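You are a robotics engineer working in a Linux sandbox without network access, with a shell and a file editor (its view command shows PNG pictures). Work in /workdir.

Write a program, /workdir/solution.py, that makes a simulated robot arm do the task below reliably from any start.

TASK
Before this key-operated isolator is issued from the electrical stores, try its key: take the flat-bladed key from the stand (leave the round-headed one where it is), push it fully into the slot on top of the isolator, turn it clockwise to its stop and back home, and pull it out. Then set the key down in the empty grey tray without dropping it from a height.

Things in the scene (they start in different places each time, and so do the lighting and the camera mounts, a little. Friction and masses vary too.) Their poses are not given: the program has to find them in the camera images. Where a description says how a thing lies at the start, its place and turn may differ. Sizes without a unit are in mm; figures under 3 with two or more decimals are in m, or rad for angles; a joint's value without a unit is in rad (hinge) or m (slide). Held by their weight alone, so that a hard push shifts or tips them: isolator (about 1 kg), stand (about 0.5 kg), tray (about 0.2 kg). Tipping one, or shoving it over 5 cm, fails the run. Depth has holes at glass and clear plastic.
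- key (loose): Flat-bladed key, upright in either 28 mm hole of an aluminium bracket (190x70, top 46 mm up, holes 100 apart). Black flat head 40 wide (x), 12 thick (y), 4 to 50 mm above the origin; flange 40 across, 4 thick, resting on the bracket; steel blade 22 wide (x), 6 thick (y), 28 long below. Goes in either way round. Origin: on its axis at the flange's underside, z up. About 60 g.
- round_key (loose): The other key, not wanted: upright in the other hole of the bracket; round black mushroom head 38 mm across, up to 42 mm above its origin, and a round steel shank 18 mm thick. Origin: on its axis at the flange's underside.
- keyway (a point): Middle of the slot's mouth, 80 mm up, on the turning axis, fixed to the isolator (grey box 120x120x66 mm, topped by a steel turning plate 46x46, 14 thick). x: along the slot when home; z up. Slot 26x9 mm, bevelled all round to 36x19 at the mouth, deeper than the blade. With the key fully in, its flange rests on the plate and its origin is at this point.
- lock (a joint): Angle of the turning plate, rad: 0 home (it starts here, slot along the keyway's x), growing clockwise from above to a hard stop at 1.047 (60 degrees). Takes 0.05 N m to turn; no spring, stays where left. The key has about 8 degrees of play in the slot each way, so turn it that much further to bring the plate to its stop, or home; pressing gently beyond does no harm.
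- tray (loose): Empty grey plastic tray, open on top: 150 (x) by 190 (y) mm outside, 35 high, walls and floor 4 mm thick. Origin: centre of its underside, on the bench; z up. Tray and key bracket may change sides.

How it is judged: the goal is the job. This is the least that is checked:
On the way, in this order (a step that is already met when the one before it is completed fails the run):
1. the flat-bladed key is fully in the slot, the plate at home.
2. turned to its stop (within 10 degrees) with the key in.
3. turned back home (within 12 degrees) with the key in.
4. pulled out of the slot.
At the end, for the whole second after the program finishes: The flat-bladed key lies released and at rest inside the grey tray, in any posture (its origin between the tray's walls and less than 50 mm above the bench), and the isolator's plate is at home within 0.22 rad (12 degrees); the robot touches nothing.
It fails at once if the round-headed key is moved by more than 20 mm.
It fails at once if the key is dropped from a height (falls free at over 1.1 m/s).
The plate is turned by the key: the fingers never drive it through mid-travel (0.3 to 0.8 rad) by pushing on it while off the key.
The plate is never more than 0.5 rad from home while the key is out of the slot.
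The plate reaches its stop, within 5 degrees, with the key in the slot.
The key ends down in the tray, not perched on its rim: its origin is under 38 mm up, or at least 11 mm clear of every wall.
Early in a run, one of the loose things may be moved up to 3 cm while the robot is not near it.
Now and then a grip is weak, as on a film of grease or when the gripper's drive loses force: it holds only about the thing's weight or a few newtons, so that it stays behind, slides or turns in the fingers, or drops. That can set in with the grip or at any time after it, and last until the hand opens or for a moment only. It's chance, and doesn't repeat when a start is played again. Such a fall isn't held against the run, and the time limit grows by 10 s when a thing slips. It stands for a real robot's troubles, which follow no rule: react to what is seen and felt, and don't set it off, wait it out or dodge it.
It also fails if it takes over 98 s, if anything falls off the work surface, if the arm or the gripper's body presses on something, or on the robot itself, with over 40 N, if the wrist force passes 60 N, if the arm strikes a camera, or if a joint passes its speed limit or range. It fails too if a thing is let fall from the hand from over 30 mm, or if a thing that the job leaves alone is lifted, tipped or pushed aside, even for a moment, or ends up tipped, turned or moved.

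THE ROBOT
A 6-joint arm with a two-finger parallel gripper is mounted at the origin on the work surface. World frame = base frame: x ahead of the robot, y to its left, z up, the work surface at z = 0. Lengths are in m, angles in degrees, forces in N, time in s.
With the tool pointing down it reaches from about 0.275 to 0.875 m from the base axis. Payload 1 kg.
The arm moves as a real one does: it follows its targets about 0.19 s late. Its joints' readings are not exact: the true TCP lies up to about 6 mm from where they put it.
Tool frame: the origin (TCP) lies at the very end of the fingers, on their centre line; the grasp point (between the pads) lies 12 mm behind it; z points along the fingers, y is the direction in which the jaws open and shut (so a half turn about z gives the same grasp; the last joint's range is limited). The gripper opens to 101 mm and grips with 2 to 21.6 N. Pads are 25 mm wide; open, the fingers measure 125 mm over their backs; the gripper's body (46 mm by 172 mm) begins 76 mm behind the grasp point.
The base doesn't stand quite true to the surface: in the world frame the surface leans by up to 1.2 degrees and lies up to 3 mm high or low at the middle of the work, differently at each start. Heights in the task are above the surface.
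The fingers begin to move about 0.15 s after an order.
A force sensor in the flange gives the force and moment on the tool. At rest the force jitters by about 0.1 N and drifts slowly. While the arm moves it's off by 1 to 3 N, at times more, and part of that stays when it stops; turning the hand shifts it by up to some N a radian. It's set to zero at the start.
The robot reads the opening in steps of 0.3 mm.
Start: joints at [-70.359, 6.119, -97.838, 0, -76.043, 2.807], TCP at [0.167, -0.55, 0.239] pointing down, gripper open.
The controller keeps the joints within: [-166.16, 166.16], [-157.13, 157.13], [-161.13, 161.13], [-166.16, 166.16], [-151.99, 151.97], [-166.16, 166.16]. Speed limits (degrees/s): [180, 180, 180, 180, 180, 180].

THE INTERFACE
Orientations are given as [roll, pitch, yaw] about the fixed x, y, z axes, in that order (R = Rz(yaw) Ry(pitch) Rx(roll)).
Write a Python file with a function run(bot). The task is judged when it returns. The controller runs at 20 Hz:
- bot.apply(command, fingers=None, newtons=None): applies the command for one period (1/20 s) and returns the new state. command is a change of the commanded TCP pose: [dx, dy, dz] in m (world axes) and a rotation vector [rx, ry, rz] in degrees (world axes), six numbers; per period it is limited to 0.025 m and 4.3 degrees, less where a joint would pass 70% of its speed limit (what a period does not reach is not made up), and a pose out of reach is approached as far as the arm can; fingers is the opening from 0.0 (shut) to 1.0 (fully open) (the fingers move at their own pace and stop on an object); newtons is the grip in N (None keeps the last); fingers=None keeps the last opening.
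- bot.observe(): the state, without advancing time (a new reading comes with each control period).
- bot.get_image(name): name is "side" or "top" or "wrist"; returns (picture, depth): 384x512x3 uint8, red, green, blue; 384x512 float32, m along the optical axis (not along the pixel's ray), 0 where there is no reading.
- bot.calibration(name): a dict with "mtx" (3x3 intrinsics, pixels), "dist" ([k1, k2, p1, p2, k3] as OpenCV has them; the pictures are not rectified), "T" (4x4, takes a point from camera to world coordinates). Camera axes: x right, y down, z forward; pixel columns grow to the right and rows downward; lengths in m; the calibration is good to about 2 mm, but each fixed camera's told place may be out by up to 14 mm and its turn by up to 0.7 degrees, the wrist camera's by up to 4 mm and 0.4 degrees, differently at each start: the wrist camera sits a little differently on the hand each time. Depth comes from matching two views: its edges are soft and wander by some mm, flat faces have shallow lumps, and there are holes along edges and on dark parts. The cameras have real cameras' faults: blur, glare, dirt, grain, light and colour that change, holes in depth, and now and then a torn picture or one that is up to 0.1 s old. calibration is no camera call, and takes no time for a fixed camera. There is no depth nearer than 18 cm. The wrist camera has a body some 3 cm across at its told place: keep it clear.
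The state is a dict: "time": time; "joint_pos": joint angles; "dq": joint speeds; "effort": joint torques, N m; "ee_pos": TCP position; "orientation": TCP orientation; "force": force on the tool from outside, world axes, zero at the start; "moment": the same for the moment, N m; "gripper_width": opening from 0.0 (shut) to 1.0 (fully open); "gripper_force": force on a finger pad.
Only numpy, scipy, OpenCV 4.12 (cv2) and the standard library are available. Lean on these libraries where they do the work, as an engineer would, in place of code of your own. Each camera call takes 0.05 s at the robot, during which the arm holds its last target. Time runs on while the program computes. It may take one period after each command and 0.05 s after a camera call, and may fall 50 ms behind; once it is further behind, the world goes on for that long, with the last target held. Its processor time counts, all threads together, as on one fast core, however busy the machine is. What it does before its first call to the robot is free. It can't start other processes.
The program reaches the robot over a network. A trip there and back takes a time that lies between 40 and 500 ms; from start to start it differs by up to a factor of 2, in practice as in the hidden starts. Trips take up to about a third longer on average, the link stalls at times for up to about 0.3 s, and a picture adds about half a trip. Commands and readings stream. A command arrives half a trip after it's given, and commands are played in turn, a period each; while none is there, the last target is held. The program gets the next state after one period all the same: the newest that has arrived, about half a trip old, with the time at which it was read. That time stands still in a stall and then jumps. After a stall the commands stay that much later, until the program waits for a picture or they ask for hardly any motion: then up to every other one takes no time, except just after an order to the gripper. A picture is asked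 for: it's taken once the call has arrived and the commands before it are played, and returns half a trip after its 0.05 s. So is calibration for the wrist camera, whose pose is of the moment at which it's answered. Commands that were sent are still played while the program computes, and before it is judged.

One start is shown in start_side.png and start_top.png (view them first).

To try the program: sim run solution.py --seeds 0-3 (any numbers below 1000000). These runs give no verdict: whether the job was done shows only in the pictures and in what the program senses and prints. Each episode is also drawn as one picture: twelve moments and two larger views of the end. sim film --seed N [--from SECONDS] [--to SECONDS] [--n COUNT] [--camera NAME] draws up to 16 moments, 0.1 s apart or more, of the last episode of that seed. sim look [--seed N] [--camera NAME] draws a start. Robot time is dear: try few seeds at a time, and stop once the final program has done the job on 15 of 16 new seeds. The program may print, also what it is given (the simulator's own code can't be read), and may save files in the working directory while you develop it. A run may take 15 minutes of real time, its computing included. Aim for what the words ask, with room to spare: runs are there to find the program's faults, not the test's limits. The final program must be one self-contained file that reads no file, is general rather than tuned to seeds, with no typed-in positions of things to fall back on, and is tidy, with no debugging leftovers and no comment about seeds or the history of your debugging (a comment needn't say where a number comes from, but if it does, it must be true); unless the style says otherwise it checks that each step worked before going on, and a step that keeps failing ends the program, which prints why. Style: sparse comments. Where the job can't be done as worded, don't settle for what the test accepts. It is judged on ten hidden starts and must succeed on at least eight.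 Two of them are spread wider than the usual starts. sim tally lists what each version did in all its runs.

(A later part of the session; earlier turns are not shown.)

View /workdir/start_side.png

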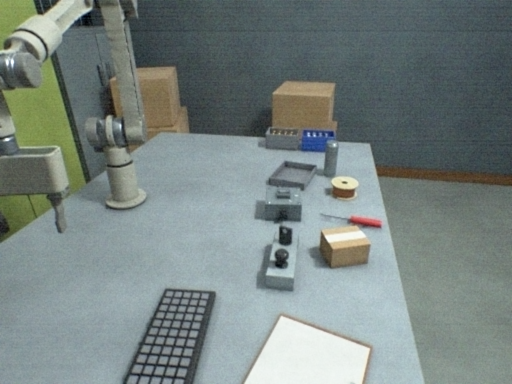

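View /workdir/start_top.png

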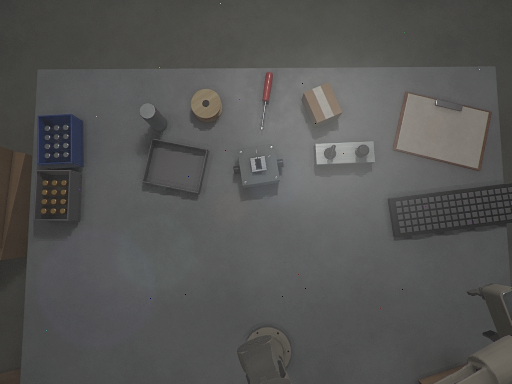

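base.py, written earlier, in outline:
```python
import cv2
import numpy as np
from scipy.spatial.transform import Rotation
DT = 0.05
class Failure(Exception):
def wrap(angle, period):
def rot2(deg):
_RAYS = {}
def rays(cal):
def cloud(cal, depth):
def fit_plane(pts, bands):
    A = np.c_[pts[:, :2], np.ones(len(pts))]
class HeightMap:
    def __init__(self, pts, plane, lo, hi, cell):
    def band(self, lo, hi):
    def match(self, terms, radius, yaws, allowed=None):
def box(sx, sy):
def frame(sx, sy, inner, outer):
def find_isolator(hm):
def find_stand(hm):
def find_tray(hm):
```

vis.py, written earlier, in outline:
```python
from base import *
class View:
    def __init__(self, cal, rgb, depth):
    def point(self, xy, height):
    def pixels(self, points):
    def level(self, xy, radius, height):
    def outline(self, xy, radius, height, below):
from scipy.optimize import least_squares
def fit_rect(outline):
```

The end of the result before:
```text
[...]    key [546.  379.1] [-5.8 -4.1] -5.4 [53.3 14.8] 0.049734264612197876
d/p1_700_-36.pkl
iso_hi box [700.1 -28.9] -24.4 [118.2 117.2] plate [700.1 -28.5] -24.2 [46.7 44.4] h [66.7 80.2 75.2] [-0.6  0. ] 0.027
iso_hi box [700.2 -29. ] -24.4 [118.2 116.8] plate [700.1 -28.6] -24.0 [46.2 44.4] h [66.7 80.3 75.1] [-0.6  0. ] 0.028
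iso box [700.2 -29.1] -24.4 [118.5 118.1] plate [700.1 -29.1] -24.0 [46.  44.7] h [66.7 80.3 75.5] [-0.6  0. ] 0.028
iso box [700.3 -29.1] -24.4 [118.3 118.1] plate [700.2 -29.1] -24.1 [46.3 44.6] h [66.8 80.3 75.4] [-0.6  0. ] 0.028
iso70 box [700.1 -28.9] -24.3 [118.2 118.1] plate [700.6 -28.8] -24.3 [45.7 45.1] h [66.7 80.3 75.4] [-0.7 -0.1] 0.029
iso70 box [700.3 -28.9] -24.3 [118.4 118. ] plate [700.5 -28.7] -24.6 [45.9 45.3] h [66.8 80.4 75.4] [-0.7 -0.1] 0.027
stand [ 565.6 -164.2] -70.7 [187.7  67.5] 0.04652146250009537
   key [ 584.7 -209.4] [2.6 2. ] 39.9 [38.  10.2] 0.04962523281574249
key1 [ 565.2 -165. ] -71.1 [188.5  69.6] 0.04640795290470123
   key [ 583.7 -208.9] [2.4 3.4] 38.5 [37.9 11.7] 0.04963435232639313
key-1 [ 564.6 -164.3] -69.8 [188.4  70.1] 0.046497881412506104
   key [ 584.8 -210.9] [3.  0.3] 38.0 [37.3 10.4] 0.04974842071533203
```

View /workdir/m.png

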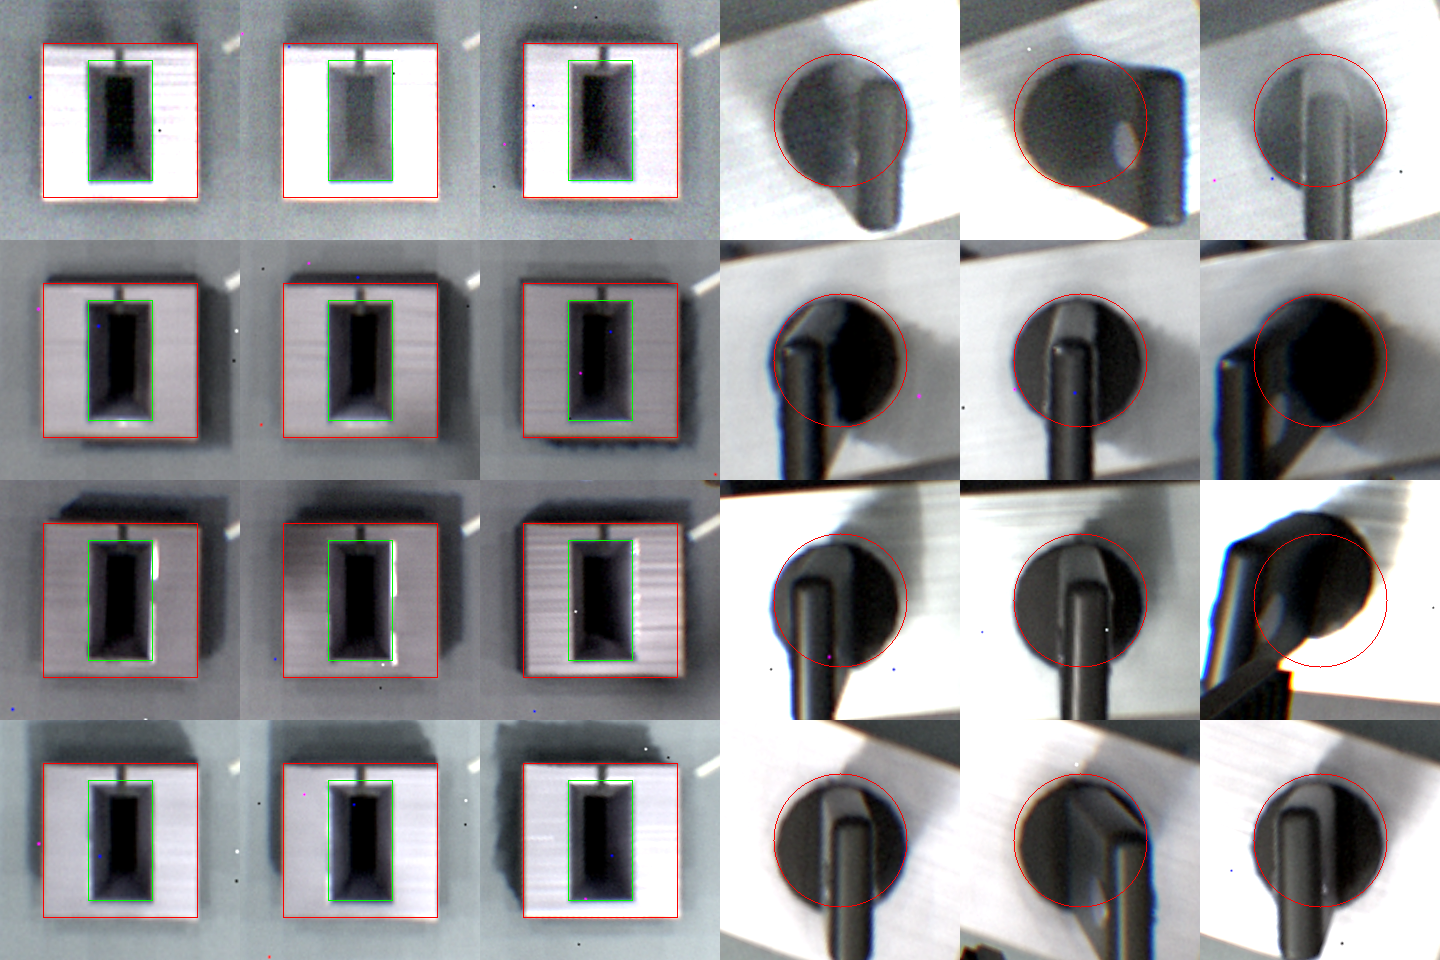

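```bash
cd /workdir; python3 - <<'E'
import pickle,glob
from base import *
for f in sorted(glob.glob('d/p1*')):
    V,L=pickle.load(open(f,'rb')); hm,pl=survey(V['top'][0],[t[1] for t in V['top'][1]]); print(np.sort(hm.h[60:].ravel())[-20])
    for n in ('iso','iso70'): print(V[n][2]['force'].round(2),V[n][2]['moment'].round(3))
E
(echo import pickle; cat base.py; tail -n +2 vis.py) > p2.py; cat >> p2.py <<'E'

LOG=[];PICS=[];TAG=['']
class Arm:
    def __init__(s,bot):
        s.bot=bot; s.s=bot.observe(); s.lean=Rotation.identity(); s.sync()
    def sync(s):
        s.p=s.s['ee_pos'].copy(); s.R=Rotation.from_euler('xyz',s.s['orientation'],degrees=True)
    def down(s,yaw): return s.lean*Rotation.from_euler('xyz',[180,0,yaw],degrees=True)
    def step(s,p,R,**k):
        s.s=s.bot.apply(np.r_[p-s.p,(R*s.R.inv()).as_rotvec(degrees=True)],**k); s.p=np.array(p); s.R=R
        LOG.append((s.s,s.p,s.R.as_euler('xyz',degrees=True),TAG[0]))
    def move(s,p,yaw,v=.35,w=70):
        R=s.down(yaw);p0,R0=s.p,s.R; rv=(R*R0.inv()).as_rotvec();d=np.linalg.norm(p-p0)
        T=max(1.5*d/v,1.5*np.degrees(np.linalg.norm(rv))/w,np.sqrt(6*d/1.)); n=int(T/DT)+1
        for i in range(1,n+1):
            u=i/n;u=u*u*(3-2*u)
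            s.step(p0+(p-p0)*u,Rotation.from_rotvec(rv*u)*R0)
    def wait(s,t,**k):
        for _ in range(int(t/DT)): s.step(s.p,s.R,**k)
    def settle(s):
        s.wait(.4)
        for _ in range(40):
            if np.abs(s.s['dq']).max()<.4 and np.linalg.norm(s.s['ee_pos']-s.p)<.002: break
            s.wait(.05)
    def pose(s):
        T=np.eye(4);T[:3,:3]=Rotation.from_euler('xyz',s.s['orientation'],degrees=True).as_matrix();T[:3,3]=s.s['ee_pos'];return T
    def look(s,name):
        s.settle(); im=s.bot.get_image('wrist'); s.wait(.05)
        cal=dict(s.cal,T=s.pose()@s.eye); PICS.append((name,cal,im,s.s)); return View(cal,*im)
def iso_fit(v,xy):
    hb=v.level(xy,.05,.066);b=fit_rect(v.outline(xy,.11,hb,.005))
    hp=v.level(b[0],.022,hb+.014);p=fit_rect(v.outline(b[0],.04,hp,.004))
    return v.point((b[0]+p[0])/2,hp),wrap(b[1],90),wrap(p[1]-b[1],90)
def run(bot):
    cal=bot.calibration('top')
    tops=[bot.get_image('top') for _ in range(2)]
    hm,pl=survey(cal,[t[1] for t in tops])
    iso,st,tr=find_isolator(hm),find_stand(hm),find_tray(hm)
    a=Arm(bot); a.wait(.6); a.cal=bot.calibration('wrist'); a.wait(.1); a.sync(); a.eye=np.linalg.inv(a.pose())@a.cal['T'];print(a.eye[:3,3],a.s['time'])
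    up=np.array([0,0,1.])
    a.move(np.r_[iso[1],.17],iso[2]-75,v=.45);v=a.look('iso1');m1,y1,_=iso_fit(v,iso[1]);R1=a.pose()[:2,:2];p1=v.plane
    a.move(np.r_[iso[1],.17],y1);v=a.look('iso2');m2,y2,_=iso_fit(v,iso[1]);R2=a.pose()[:2,:2]
    e=np.linalg.solve(R1-R2,(m1-m2)[:2]);a.eye[:2,3]-=e;K=m2.copy();K[:2]-=R2@e;ky=(y1+y2)/2
    sl=(p1+v.plane)[:2]/2;a.lean=Rotation.from_rotvec([sl[1],-sl[0],0]);up=a.lean.apply(up);print('e',e,K,ky,a.s['time'])
    a.move(np.r_[st[1],.18],st[2]);v=a.look('stand')
    hb=v.level(st[1],.03,.046);b=fit_rect(v.outline(st[1],.125,hb,.005))
    ks=[fit_rect(v.outline(b[0]+rot2(b[1])@[sg*.05,0],.035,hb+.046,.012)) for sg in (1,-1)];k=min(ks,key=lambda k:k[2][1])
    a.move(v.point(k[0],hb+.05+.075),k[1]);v=a.look('key')
    ht=v.level(k[0],.008,hb+.05);k=fit_rect(v.outline(k[0],.035,ht,.007));O=v.point(k[0],hb+.05)-up*.05;print(k,a.s['time'])
    a.wait(.05,fingers=.4,newtons=21.6)
    TAG[0]='desc';a.move(O+up*.06,k[1]);a.move(O+up*.012,k[1],v=.1);a.settle()
    TAG[0]='grip';a.wait(1.3,fingers=0);a.look('gripped')
    TAG[0]='lift';a.move(O+up*.11,k[1],v=.15);a.look('lifted')
    TAG[0]='carry';a.move(K+up*.08,ky);a.look('hover')
    TAG[0]='app';a.move(K+up*.046,ky,v=.1);a.settle();a.wait(.3);f0=a.s['force']
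    TAG[0]='ins';z=.046
    while z>.006 and (a.s['force']-f0)@up<6:
        z-=(.015 if z>.015 else .003)*DT;a.step(K+up*z,a.R)
    print('z',z);TAG[0]='seated';a.wait(1);a.look('in')
    TAG[0]='back';a.move(K+up*(z+.001),ky);a.wait(.6)
    TAG[0]='turn';a.move(a.p,ky-60,w=40)
    for i in range(60):a.step(a.p,a.down(ky-60-i*.25))
    a.look('stop');TAG[0]='home';a.move(a.p,ky,w=40)
    for i in range(55):a.step(a.p,a.down(ky+i*.25))
    a.look('home');a.move(a.p,ky);a.settle()
    TAG[0]='pull';a.move(K+up*.08,ky,v=.06);a.look('out')
    TAG[0]='carry2';a.move(np.r_[tr[1],.17],tr[2]);v=a.look('tray')
    F=v.point(tr[1],.004);a.move(F+up*.05,tr[2],v=.15);a.settle();f0=a.s['force'];z=.05;TAG[0]='place'
    while z>.034 and (a.s['force']-f0)@up<2:
        z-=.005*DT;a.step(F+up*z,a.R)
    print('z',z);a.wait(.6);TAG[0]='open';a.wait(1.2,fingers=1);a.look('rel');a.move(F+up*.17,tr[2],v=.15);a.look('end')
    pickle.dump((PICS,LOG),open('d/p2_%d_%d.pkl'%(iso[1][0]*1000,iso[1][1]*1000),'wb'))
E
sim run p2.py --seeds 5-7
```

```text
0.1486656
[-5.44 -0.46 -0.38] [ 0.014  0.162 -0.118]
[-6.79 -5.74  0.03] [-0.165  0.202 -0.298]
0.1495627
[-2.37  0.42 -0.82] [ 0.026  0.05  -0.   ]
[-2.1  -1.71 -0.66] [-0.019  0.033  0.008]
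0.15133928
[-1.58 -2.59 -0.33] [-0.167  0.099  0.111]
[ 0.22 -5.77 -0.04] [-0.354 -0.003  0.237]
0.1516176
[ 3.26 -1.17  0.39] [-0.016 -0.075  0.027]
[7.09 1.67 0.16] [ 0.055 -0.213  0.085]
seed 5: ran (69.81 s, 0.28 s of it while the program computed)
  peaks (forces smoothed over 0.04 s; joint_speed as a share of its limit): {'wrist_N': 8.46, 'joint_speed': 0.38}
  printed:
    [ 0.07506606  0.0113184  -0.14658854] 1.9833
    e [0.0026128  0.00187967] [ 0.70188692 -0.02094186  0.07541025] -13.170574310402372 8.5167
    (array([0.55179353, 0.38378497]), np.float64(-14.417314367053677), array([0.03825025, 0.01057008])) 12.8917
    z 0.008199999999999937
    z 0.03699999999999999
seed 6: ran (88.42 s, 0.27 s of it while the program computed)
  peaks (forces smoothed over 0.04 s; joint_speed as a share of its limit): {'wrist_N': 11.4, 'joint_speed': 0.38}
  printed:
    [ 0.0750579   0.01131906 -0.14665725] 1.7667
    e [-0.00022014  0.00198871] [0.48665581 0.04420753 0.08562194] -7.78251544768824 11.4167
    (array([0.63659009, 0.31614399]), np.float64(-40.538999281499684), array([0.038116  , 0.00975546])) 19.1833
    z 0.026499999999999982
    z 0.03674999999999999
seed 7: ran (85.91 s, 0.31 s of it while the program computed)
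  peaks (forces smoothed over 0.04 s; joint_speed as a share of its limit): {'wrist_N': 14.09, 'joint_speed': 0.38}
  printed:
    [ 0.07502507  0.0113344  -0.14643362] 1.6
    e [-0.0002976  -0.00017152] [0.58334323 0.0208085  0.0819456 ] -16.092796636069465 11.0
    (array([ 0.5807254 , -0.26683747]), np.float64(16.36402342021192), array([0.03670413, 0.01135687])) 18.2667
    z 0.027249999999999983
    z 0.03699999999999999
seed 5 drawn, picture: /workdir/pics/film_10_5.png
seed 6 drawn, picture: /workdir/pics/film_10_6.png
seed 7 drawn, picture: /workdir/pics/film_10_7.png
3 run
```

```bash
cd /workdir; cat > plot.py <<'E'
import cv2,numpy as np
def plot(L,t0=None,t1=None,W=1800):
    t=np.array([l[0]['time'] for l in L]);ok=(t>=(t0 or 0))&(t<=(t1 or 1e9));L=[l for l,o in zip(L,ok) if o];t=t[ok]
    g=lambda k:np.array([l[0][k] for l in L])
    P=np.array([l[1] for l in L]);Y=np.array([l[2][2] for l in L])
    rows=[('force',g('force')),('moment',g('moment')),('err mm',np.clip((g('ee_pos')-P)*1e3,-4,4)),('z',np.c_[P[:,2],g('ee_pos')[:,2]]*1e3),('yaw',np.c_[Y,g('orientation')[:,2]]),('width,gf',np.c_[np.clip(g('gripper_width')*101,0,25),g('gripper_force')]),('dq',np.clip(np.abs(g('dq')).max(1),0,3)[:,None])]
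    H=170;im=np.full((H*len(rows)+20,W,3),255,np.uint8);x=50+(t-t[0])/(t[-1]-t[0])*(W-60)
    for i in range(len(L)):
        if i==0 or L[i][3]!=L[i-1][3]: cv2.line(im,(int(x[i]),0),(int(x[i]),im.shape[0]),(180,180,180));cv2.putText(im,'%s %.1f'%(L[i][3],t[i]),(int(x[i]),im.shape[0]-5-12*(sum(L[j][3]!=L[j-1][3] for j in range(1,i+1))%3)),0,.4,(0,0,0))
    for r,(n,d) in enumerate(rows):
        lo,hi=d.min(),d.max()+1e-6
        for v in np.linspace(lo,hi,5):
            y=int(r*H+H-10-(v-lo)/(hi-lo)*(H-20));cv2.line(im,(50,y),(W,y),(230,230,230));cv2.putText(im,'%.3g'%v,(0,y+3),0,.38,(0,0,0))
        cv2.putText(im,n,(60,r*H+20),0,.5,(0,0,0))
        for c in range(d.shape[1]): cv2.polylines(im,[np.c_[x,r*H+H-10-(d[:,c]-lo)/(hi-lo)*(H-20)].astype(np.int32)],False,[(0,0,255),(0,150,0),(255,0,0)][c],1,16)
    return im
E
python3 - <<'E'
import pickle,glob,cv2,numpy as np
from plot import plot
rows=[]
for i,f in enumerate(sorted(glob.glob('d/p2*'))):
    P,L=pickle.load(open(f,'rb'));print(f)
    cv2.imwrite('pl%d.png'%i,plot(L,12))
    rows.append(np.vstack([cv2.putText(im[0][100:,100:400,::-1].copy(),n,(5,20),0,.6,(0,255,255)) for n,c,im,s in P[4:]]).reshape(2,-1,284,300,3).transpose(0,2,1,3,4).reshape(2*284,-1,3))
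cv2.imwrite('m.png',np.vstack(rows))
E
```

View /workdir/m.png

View /workdir/pl2.png

View /workdir/pl0.png

```text
d/p2_500_55.pkl
d/p2_580_23.pkl
d/p2_683_-4.pkl
```

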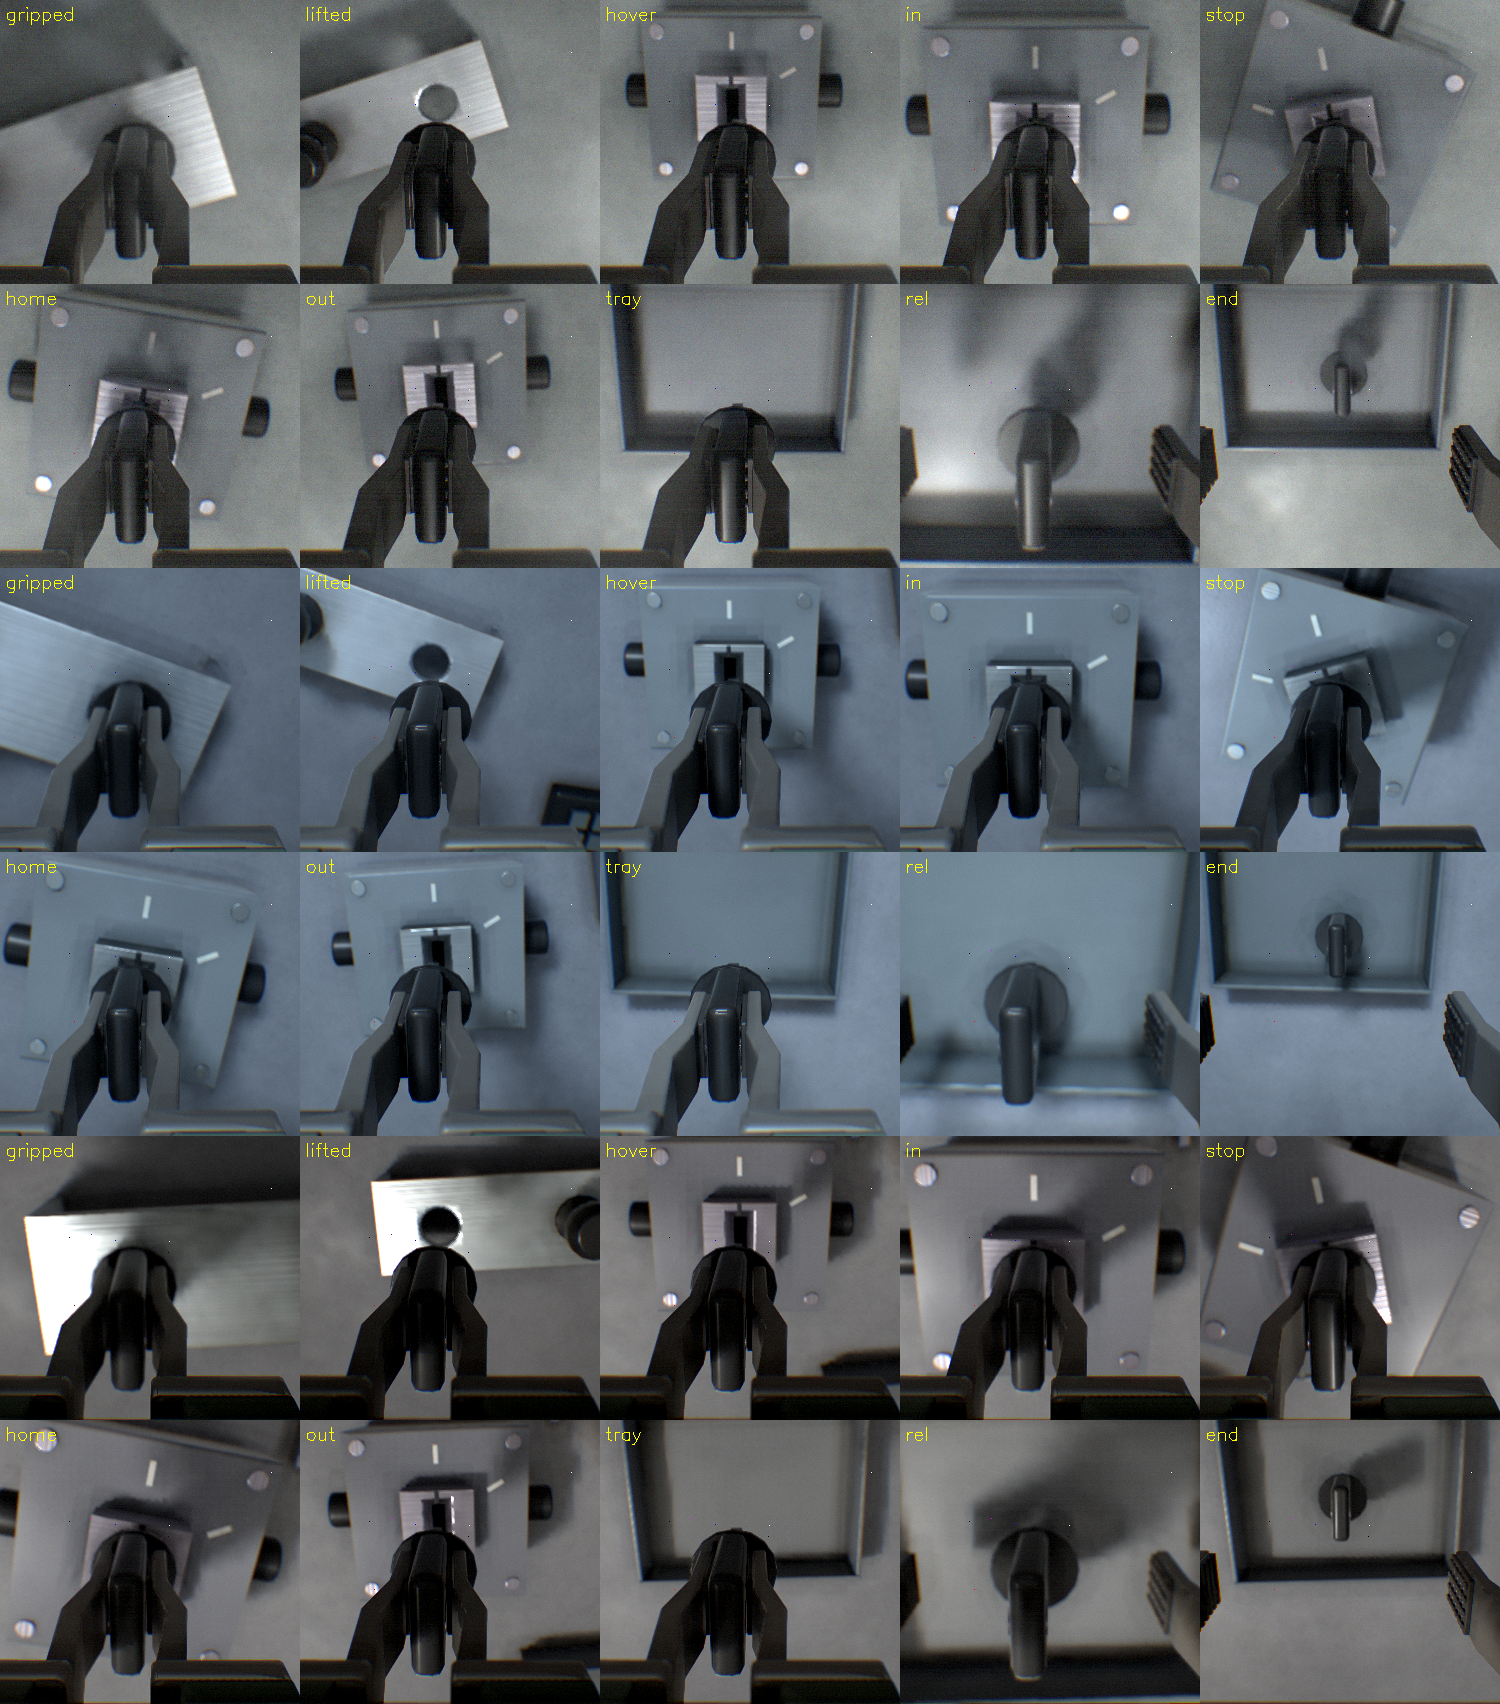

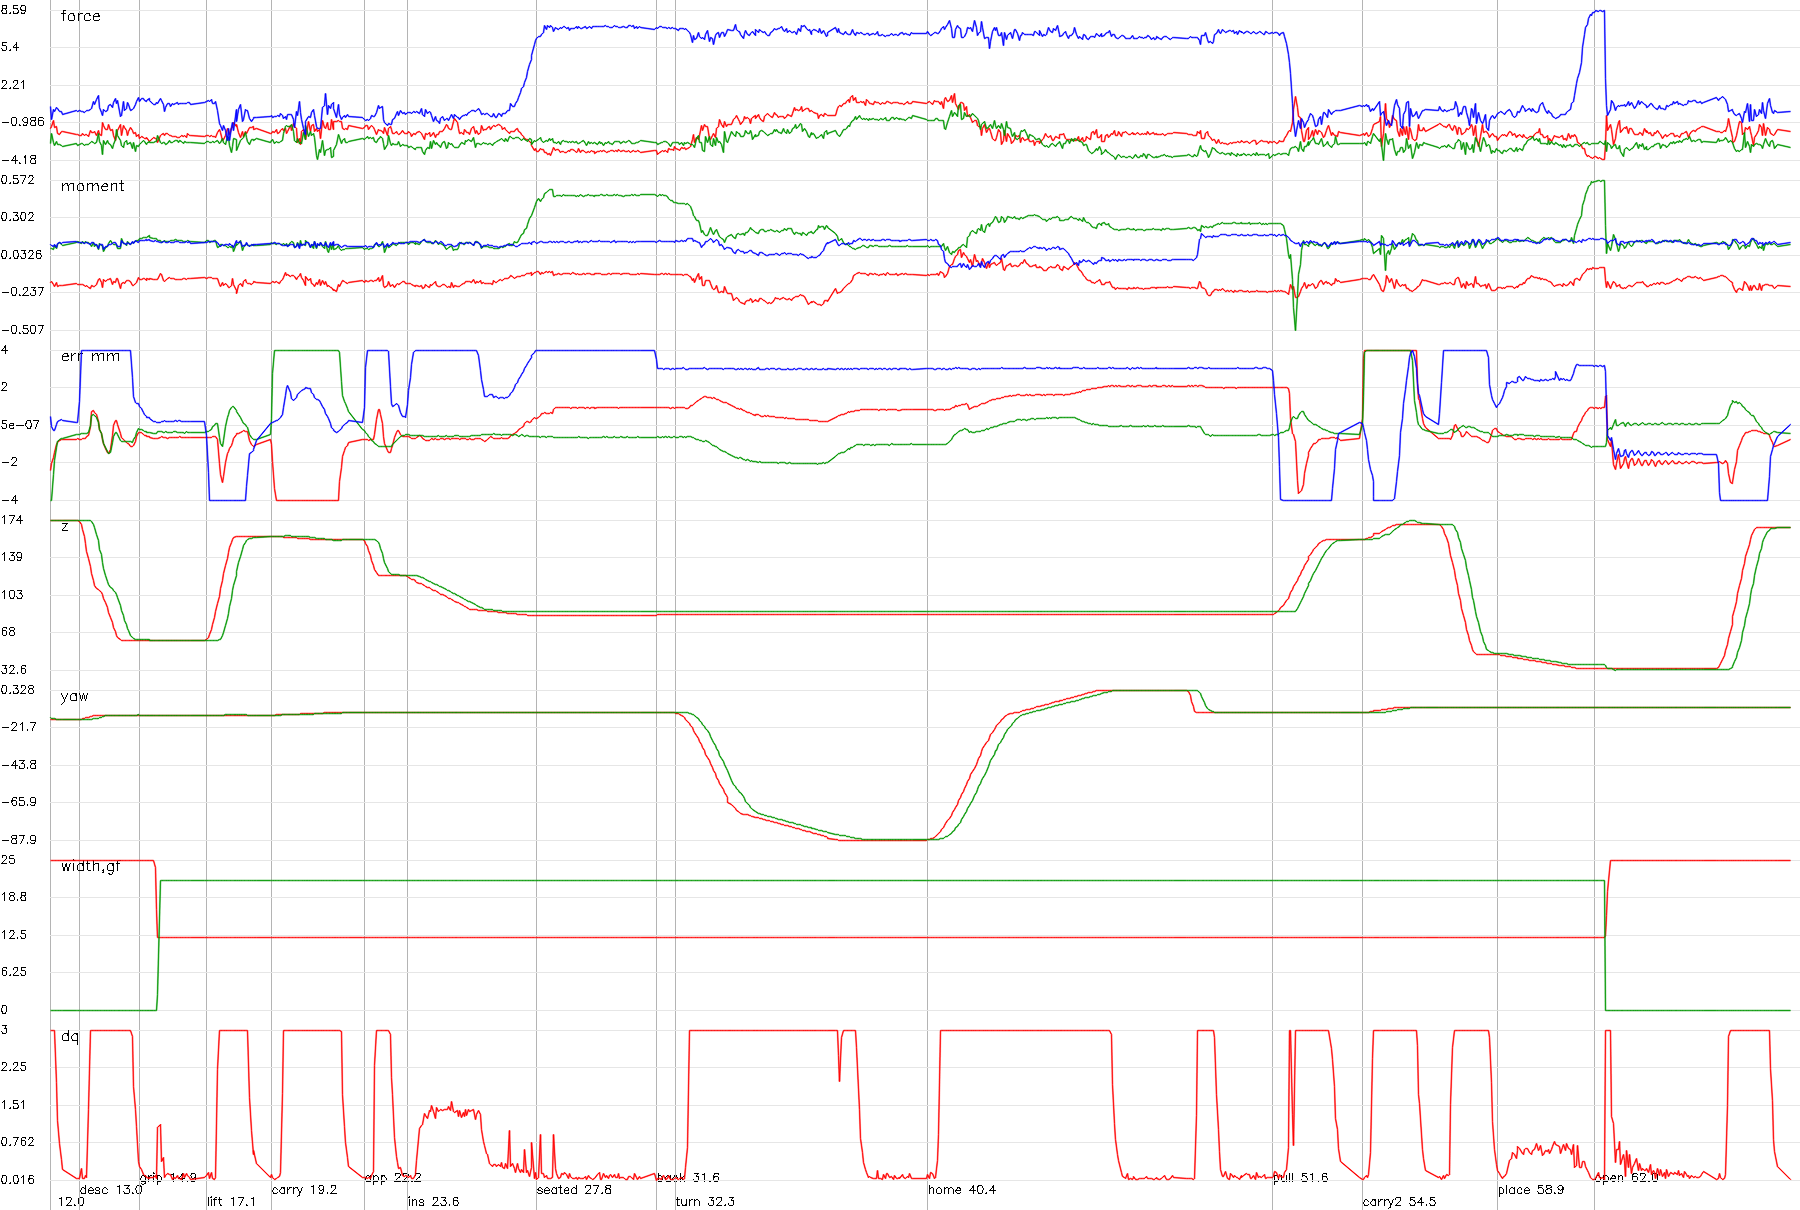

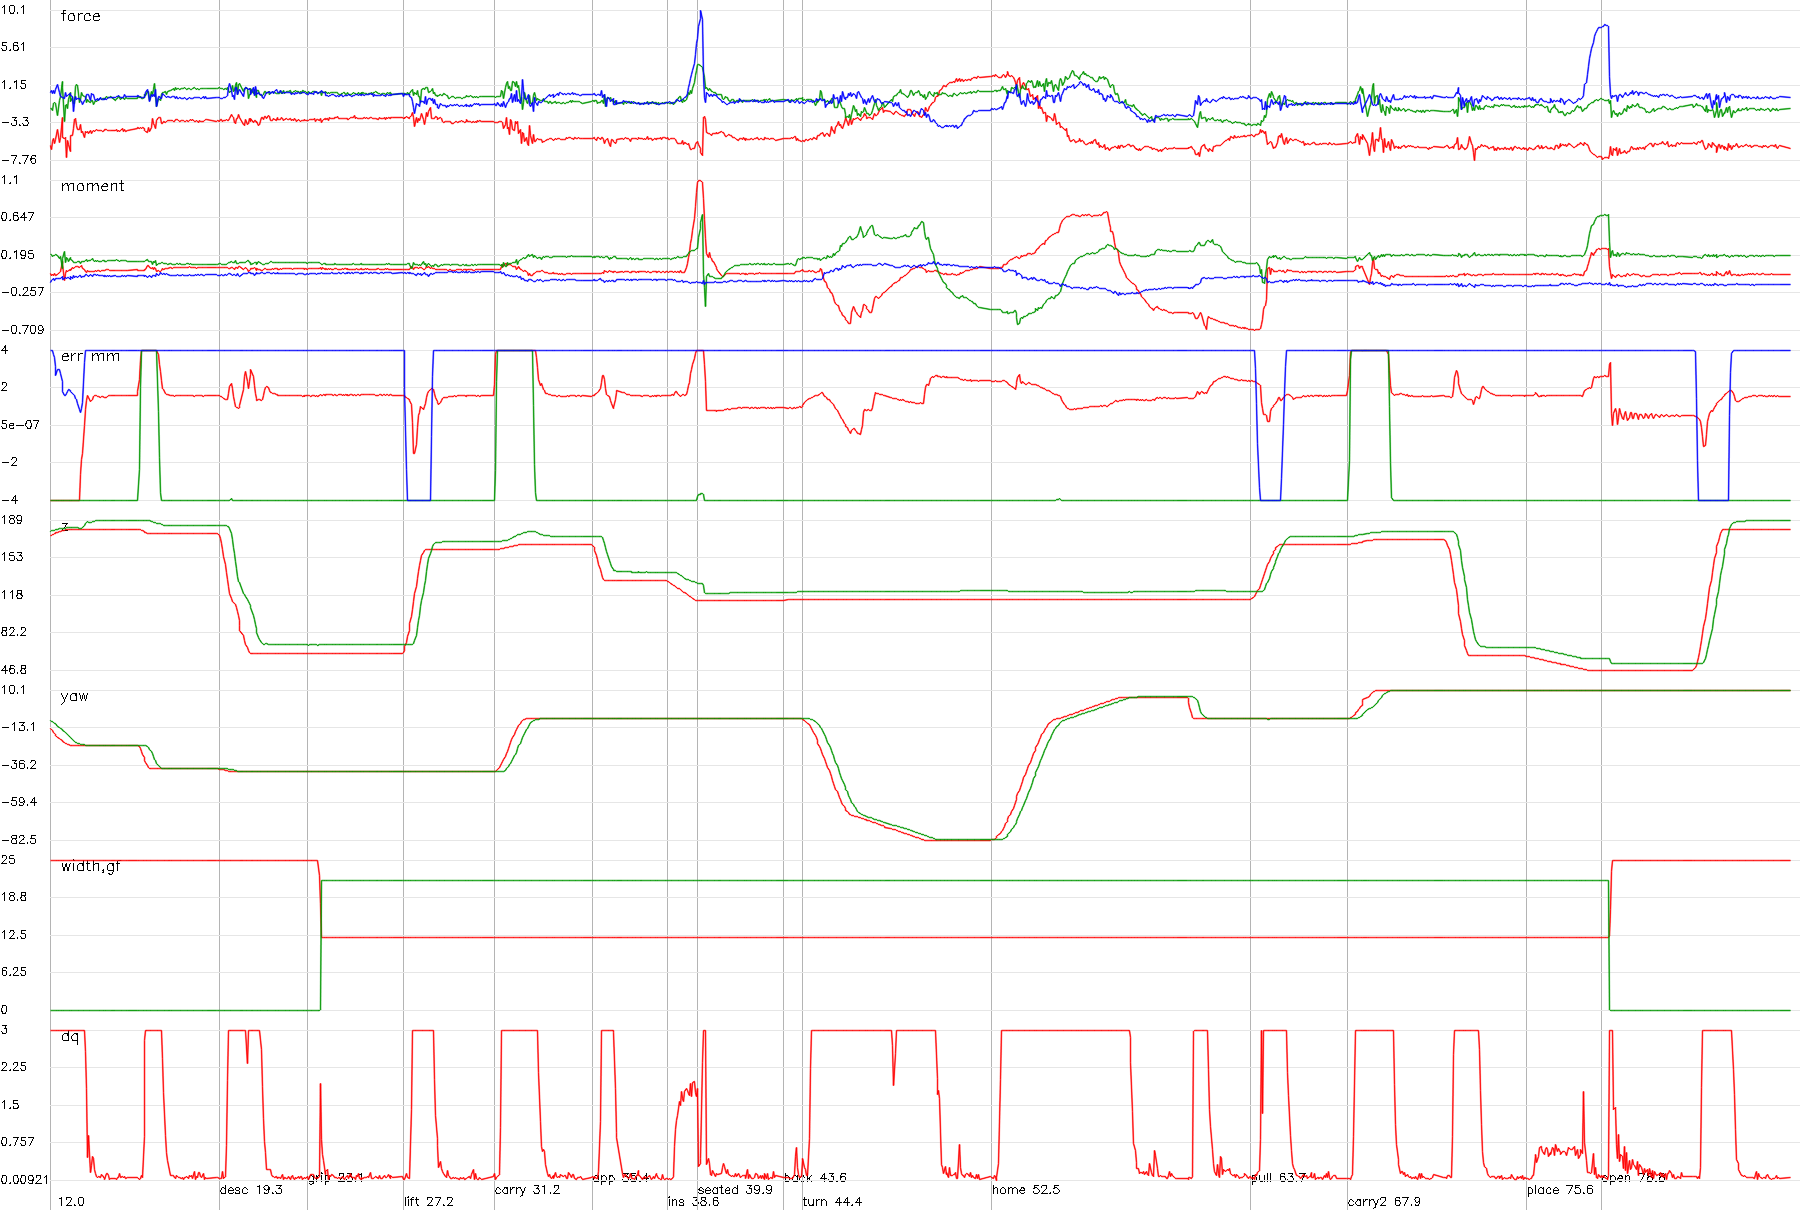

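```bash
cd /workdir; python3 - <<'E'
import pickle,glob,cv2,numpy as np
from vis import *
rows=[]
for i,f in enumerate(sorted(glob.glob('d/p2*'))):
    P,L=pickle.load(open(f,'rb'));print(f)
    r=[]
    for n,c,im,s in P:
        if n in('gripped','lifted','hover','in','tray'):
            d=im[1];z=cv2.applyColorMap(np.clip((d-.17)/.15*255,0,255).astype(np.uint8),cv2.COLORMAP_TURBO);z[d==0]=0
            r.append(cv2.addWeighted(z,.5,im[0][...,::-1].copy(),1,0)[100:,100:400])
        if n in('iso2','hover','out'):
            v=View(c,*im);xy=s['ee_pos'][:2];hb=v.level(xy,.05,.066);b=fit_rect(v.outline(xy,.11,hb,.005));print(n,b)
    rows.append(np.hstack(r))
cv2.imwrite('m.png',np.vstack(rows))
for s,p,r,t in L[::3]:
    if t in('turn','home') and s['dq'][5]**2>.2: print(t,s['time'],'%.1f %.1f %.3f'%(r[2]+13.17,s['orientation'][2]+13.17,s['moment'][2]),s['effort'][5].round(3))
E
```

View /workdir/m.png

```text
d/p2_500_55.pkl
iso2 (array([0.48619004, 0.04247602]), np.float64(-7.7350611767465125), array([0.11824306, 0.11656639]))
hover (array([0.49006474, 0.04398598]), np.float64(82.17991079121481), array([0.11684252, 0.11081074]))
out (array([0.48571967, 0.03845402]), np.float64(85.93048645156972), array([0.11661146, 0.11259398]))
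d/p2_580_23.pkl
iso2 (array([0.58304388, 0.02123499]), np.float64(-16.061360169977036), array([0.11748944, 0.11689061]))
hover (array([0.58375677, 0.02082541]), np.float64(-16.683059594354063), array([0.11723725, 0.11676072]))
out (array([0.58683849, 0.01419796]), np.float64(77.25104265724087), array([0.11736755, 0.10888033]))
d/p2_683_-4.pkl
iso2 (array([ 0.7038858 , -0.02332382]), np.float64(76.81127972705997), array([0.11752145, 0.11648835]))
hover (array([ 0.70556807, -0.02189742]), np.float64(76.91662862780461), array([0.11736485, 0.11101682]))
out (array([ 0.70554154, -0.02101921]), np.float64(78.78676412960431), array([0.11775155, 0.10714888]))
turn 32.75 -7.3 -0.4 0.153 0.078
turn 32.875 -11.7 -1.6 0.140 -0.009
turn 33.05 -16.7 -4.5 0.125 0.047
turn 33.2 -22.2 -8.0 0.108 0.027
turn 33.35 -28.0 -12.4 0.144 0.09
turn 33.5 -33.9 -17.4 0.124 0.082
turn 33.6417 -39.6 -22.6 0.129 0.076
turn 33.8 -45.0 -28.7 0.088 0.021
turn 33.9417 -49.9 -34.1 0.089 0.074
turn 34.0833 -54.0 -39.5 0.082 0.121
turn 34.25 -57.2 -44.5 0.062 0.06
turn 34.3583 -59.3 -47.0 0.061 0.039
turn 34.5417 -60.0 -51.8 0.054 0.062
turn 34.7 -60.5 -55.5 0.066 0.038
turn 34.8417 -61.2 -57.8 0.045 0.075
turn 34.9833 -62.0 -59.2 0.048 0.137
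turn 35.1417 -62.7 -60.1 0.037 0.068
turn 35.3 -63.5 -60.9 0.038 0.085
turn 35.45 -64.2 -61.7 0.038 0.054
turn 35.5917 -65.0 -62.4 0.040 0.077
turn 35.75 -65.7 -63.2 0.046 0.062
turn 35.9 -66.5 -63.9 0.045 0.104
turn 36.05 -67.2 -64.7 0.037 0.022
turn 36.1917 -68.0 -65.4 0.038 0.088
turn 36.3333 -68.7 -66.1 0.040 0.03
turn 36.5083 -69.5 -67.0 0.017 0.091
turn 36.65 -70.2 -67.7 0.018 0.142
turn 36.8083 -71.0 -68.5 0.015 0.014
turn 36.9333 -71.7 -69.1 0.029 0.117
turn 37.0833 -72.5 -69.7 0.086 0.144
turn 37.1917 -73.2 -70.2 0.117 0.187
turn 37.1917 -74.0 -70.2 0.117 0.187
turn 37.5417 -74.7 -71.7 0.104 0.171
turn 37.7 -74.7 -72.1 0.115 0.194
turn 37.8583 -74.7 -72.8 0.122 0.212
turn 37.975 -74.7 -73.3 0.117 0.178
turn 38.125 -74.7 -73.9 0.140 0.185
turn 38.3 -74.7 -74.2 0.138 0.154
home 40.775 -70.7 -74.2 0.110 0.095
home 40.925 -67.5 -73.6 0.056 0.001
home 41.0583 -63.4 -72.4 -0.028 -0.029
home 41.225 -58.8 -69.9 -0.051 -0.026
home 41.375 -53.6 -66.7 -0.047 -0.058
home 41.5167 -48.1 -62.8 -0.057 -0.065
home 41.675 -42.3 -57.9 -0.057 0.011
home 41.8167 -36.4 -53.1 -0.065 -0.099
home 41.9833 -30.5 -46.9 -0.051 -0.091
home 42.125 -24.8 -41.5 -0.054 -0.088
home 42.2417 -19.4 -37.0 -0.054 -0.066
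home 42.425 -14.4 -29.8 -0.029 -0.118
home 42.575 -9.9 -24.2 0.030 -0.083
home 42.725 -6.1 -18.9 0.012 -0.115
home 42.8667 -3.1 -14.2 0.037 -0.05
home 43.0167 -1.1 -9.8 0.044 -0.034
home 43.1667 -0.1 -6.1 0.056 -0.088
home 43.325 0.3 -3.1 0.061 -0.078
home 43.4417 1.0 -1.6 0.061 -0.098
home 43.6167 1.8 -0.4 0.073 -0.116
home 43.775 2.5 0.3 0.077 -0.052
home 43.9167 3.2 1.0 0.091 -0.037
home 44.05 4.0 1.7 0.084 -0.028
home 44.225 4.7 2.5 0.081 -0.044
home 44.3583 5.5 3.2 0.077 -0.026
home 44.4833 6.2 3.8 0.088 -0.071
home 44.675 7.0 4.8 0.085 -0.121
home 44.8167 7.7 5.5 0.082 -0.07
home 44.9667 8.5 6.1 0.046 -0.159
home 45.125 9.2 6.8 -0.019 -0.164
home 45.2833 10.0 7.5 -0.040 -0.239
home 45.4333 10.7 8.3 -0.016 -0.245
home 45.5583 11.5 8.9 -0.013 -0.17
home 45.725 12.2 9.8 -0.022 -0.122
home 45.875 13.0 10.5 -0.031 -0.105
home 46.025 13.5 11.3 -0.008 -0.178
home 46.175 13.5 12.0 -0.007 -0.169
home 46.3083 13.5 12.7 -0.011 -0.165
home 46.4667 13.5 13.0 -0.006 -0.221
home 49.1083 0.0 13.1 0.012 -0.117
home 49.2333 0.0 11.4 0.153 0.022
home 49.4167 0.0 4.3 0.159 0.066
home 49.5667 0.0 1.3 0.166 -0.019
home 49.7083 0.0 0.4 0.165 -0.007
home 49.8667 0.0 0.2 0.176 0.046
```

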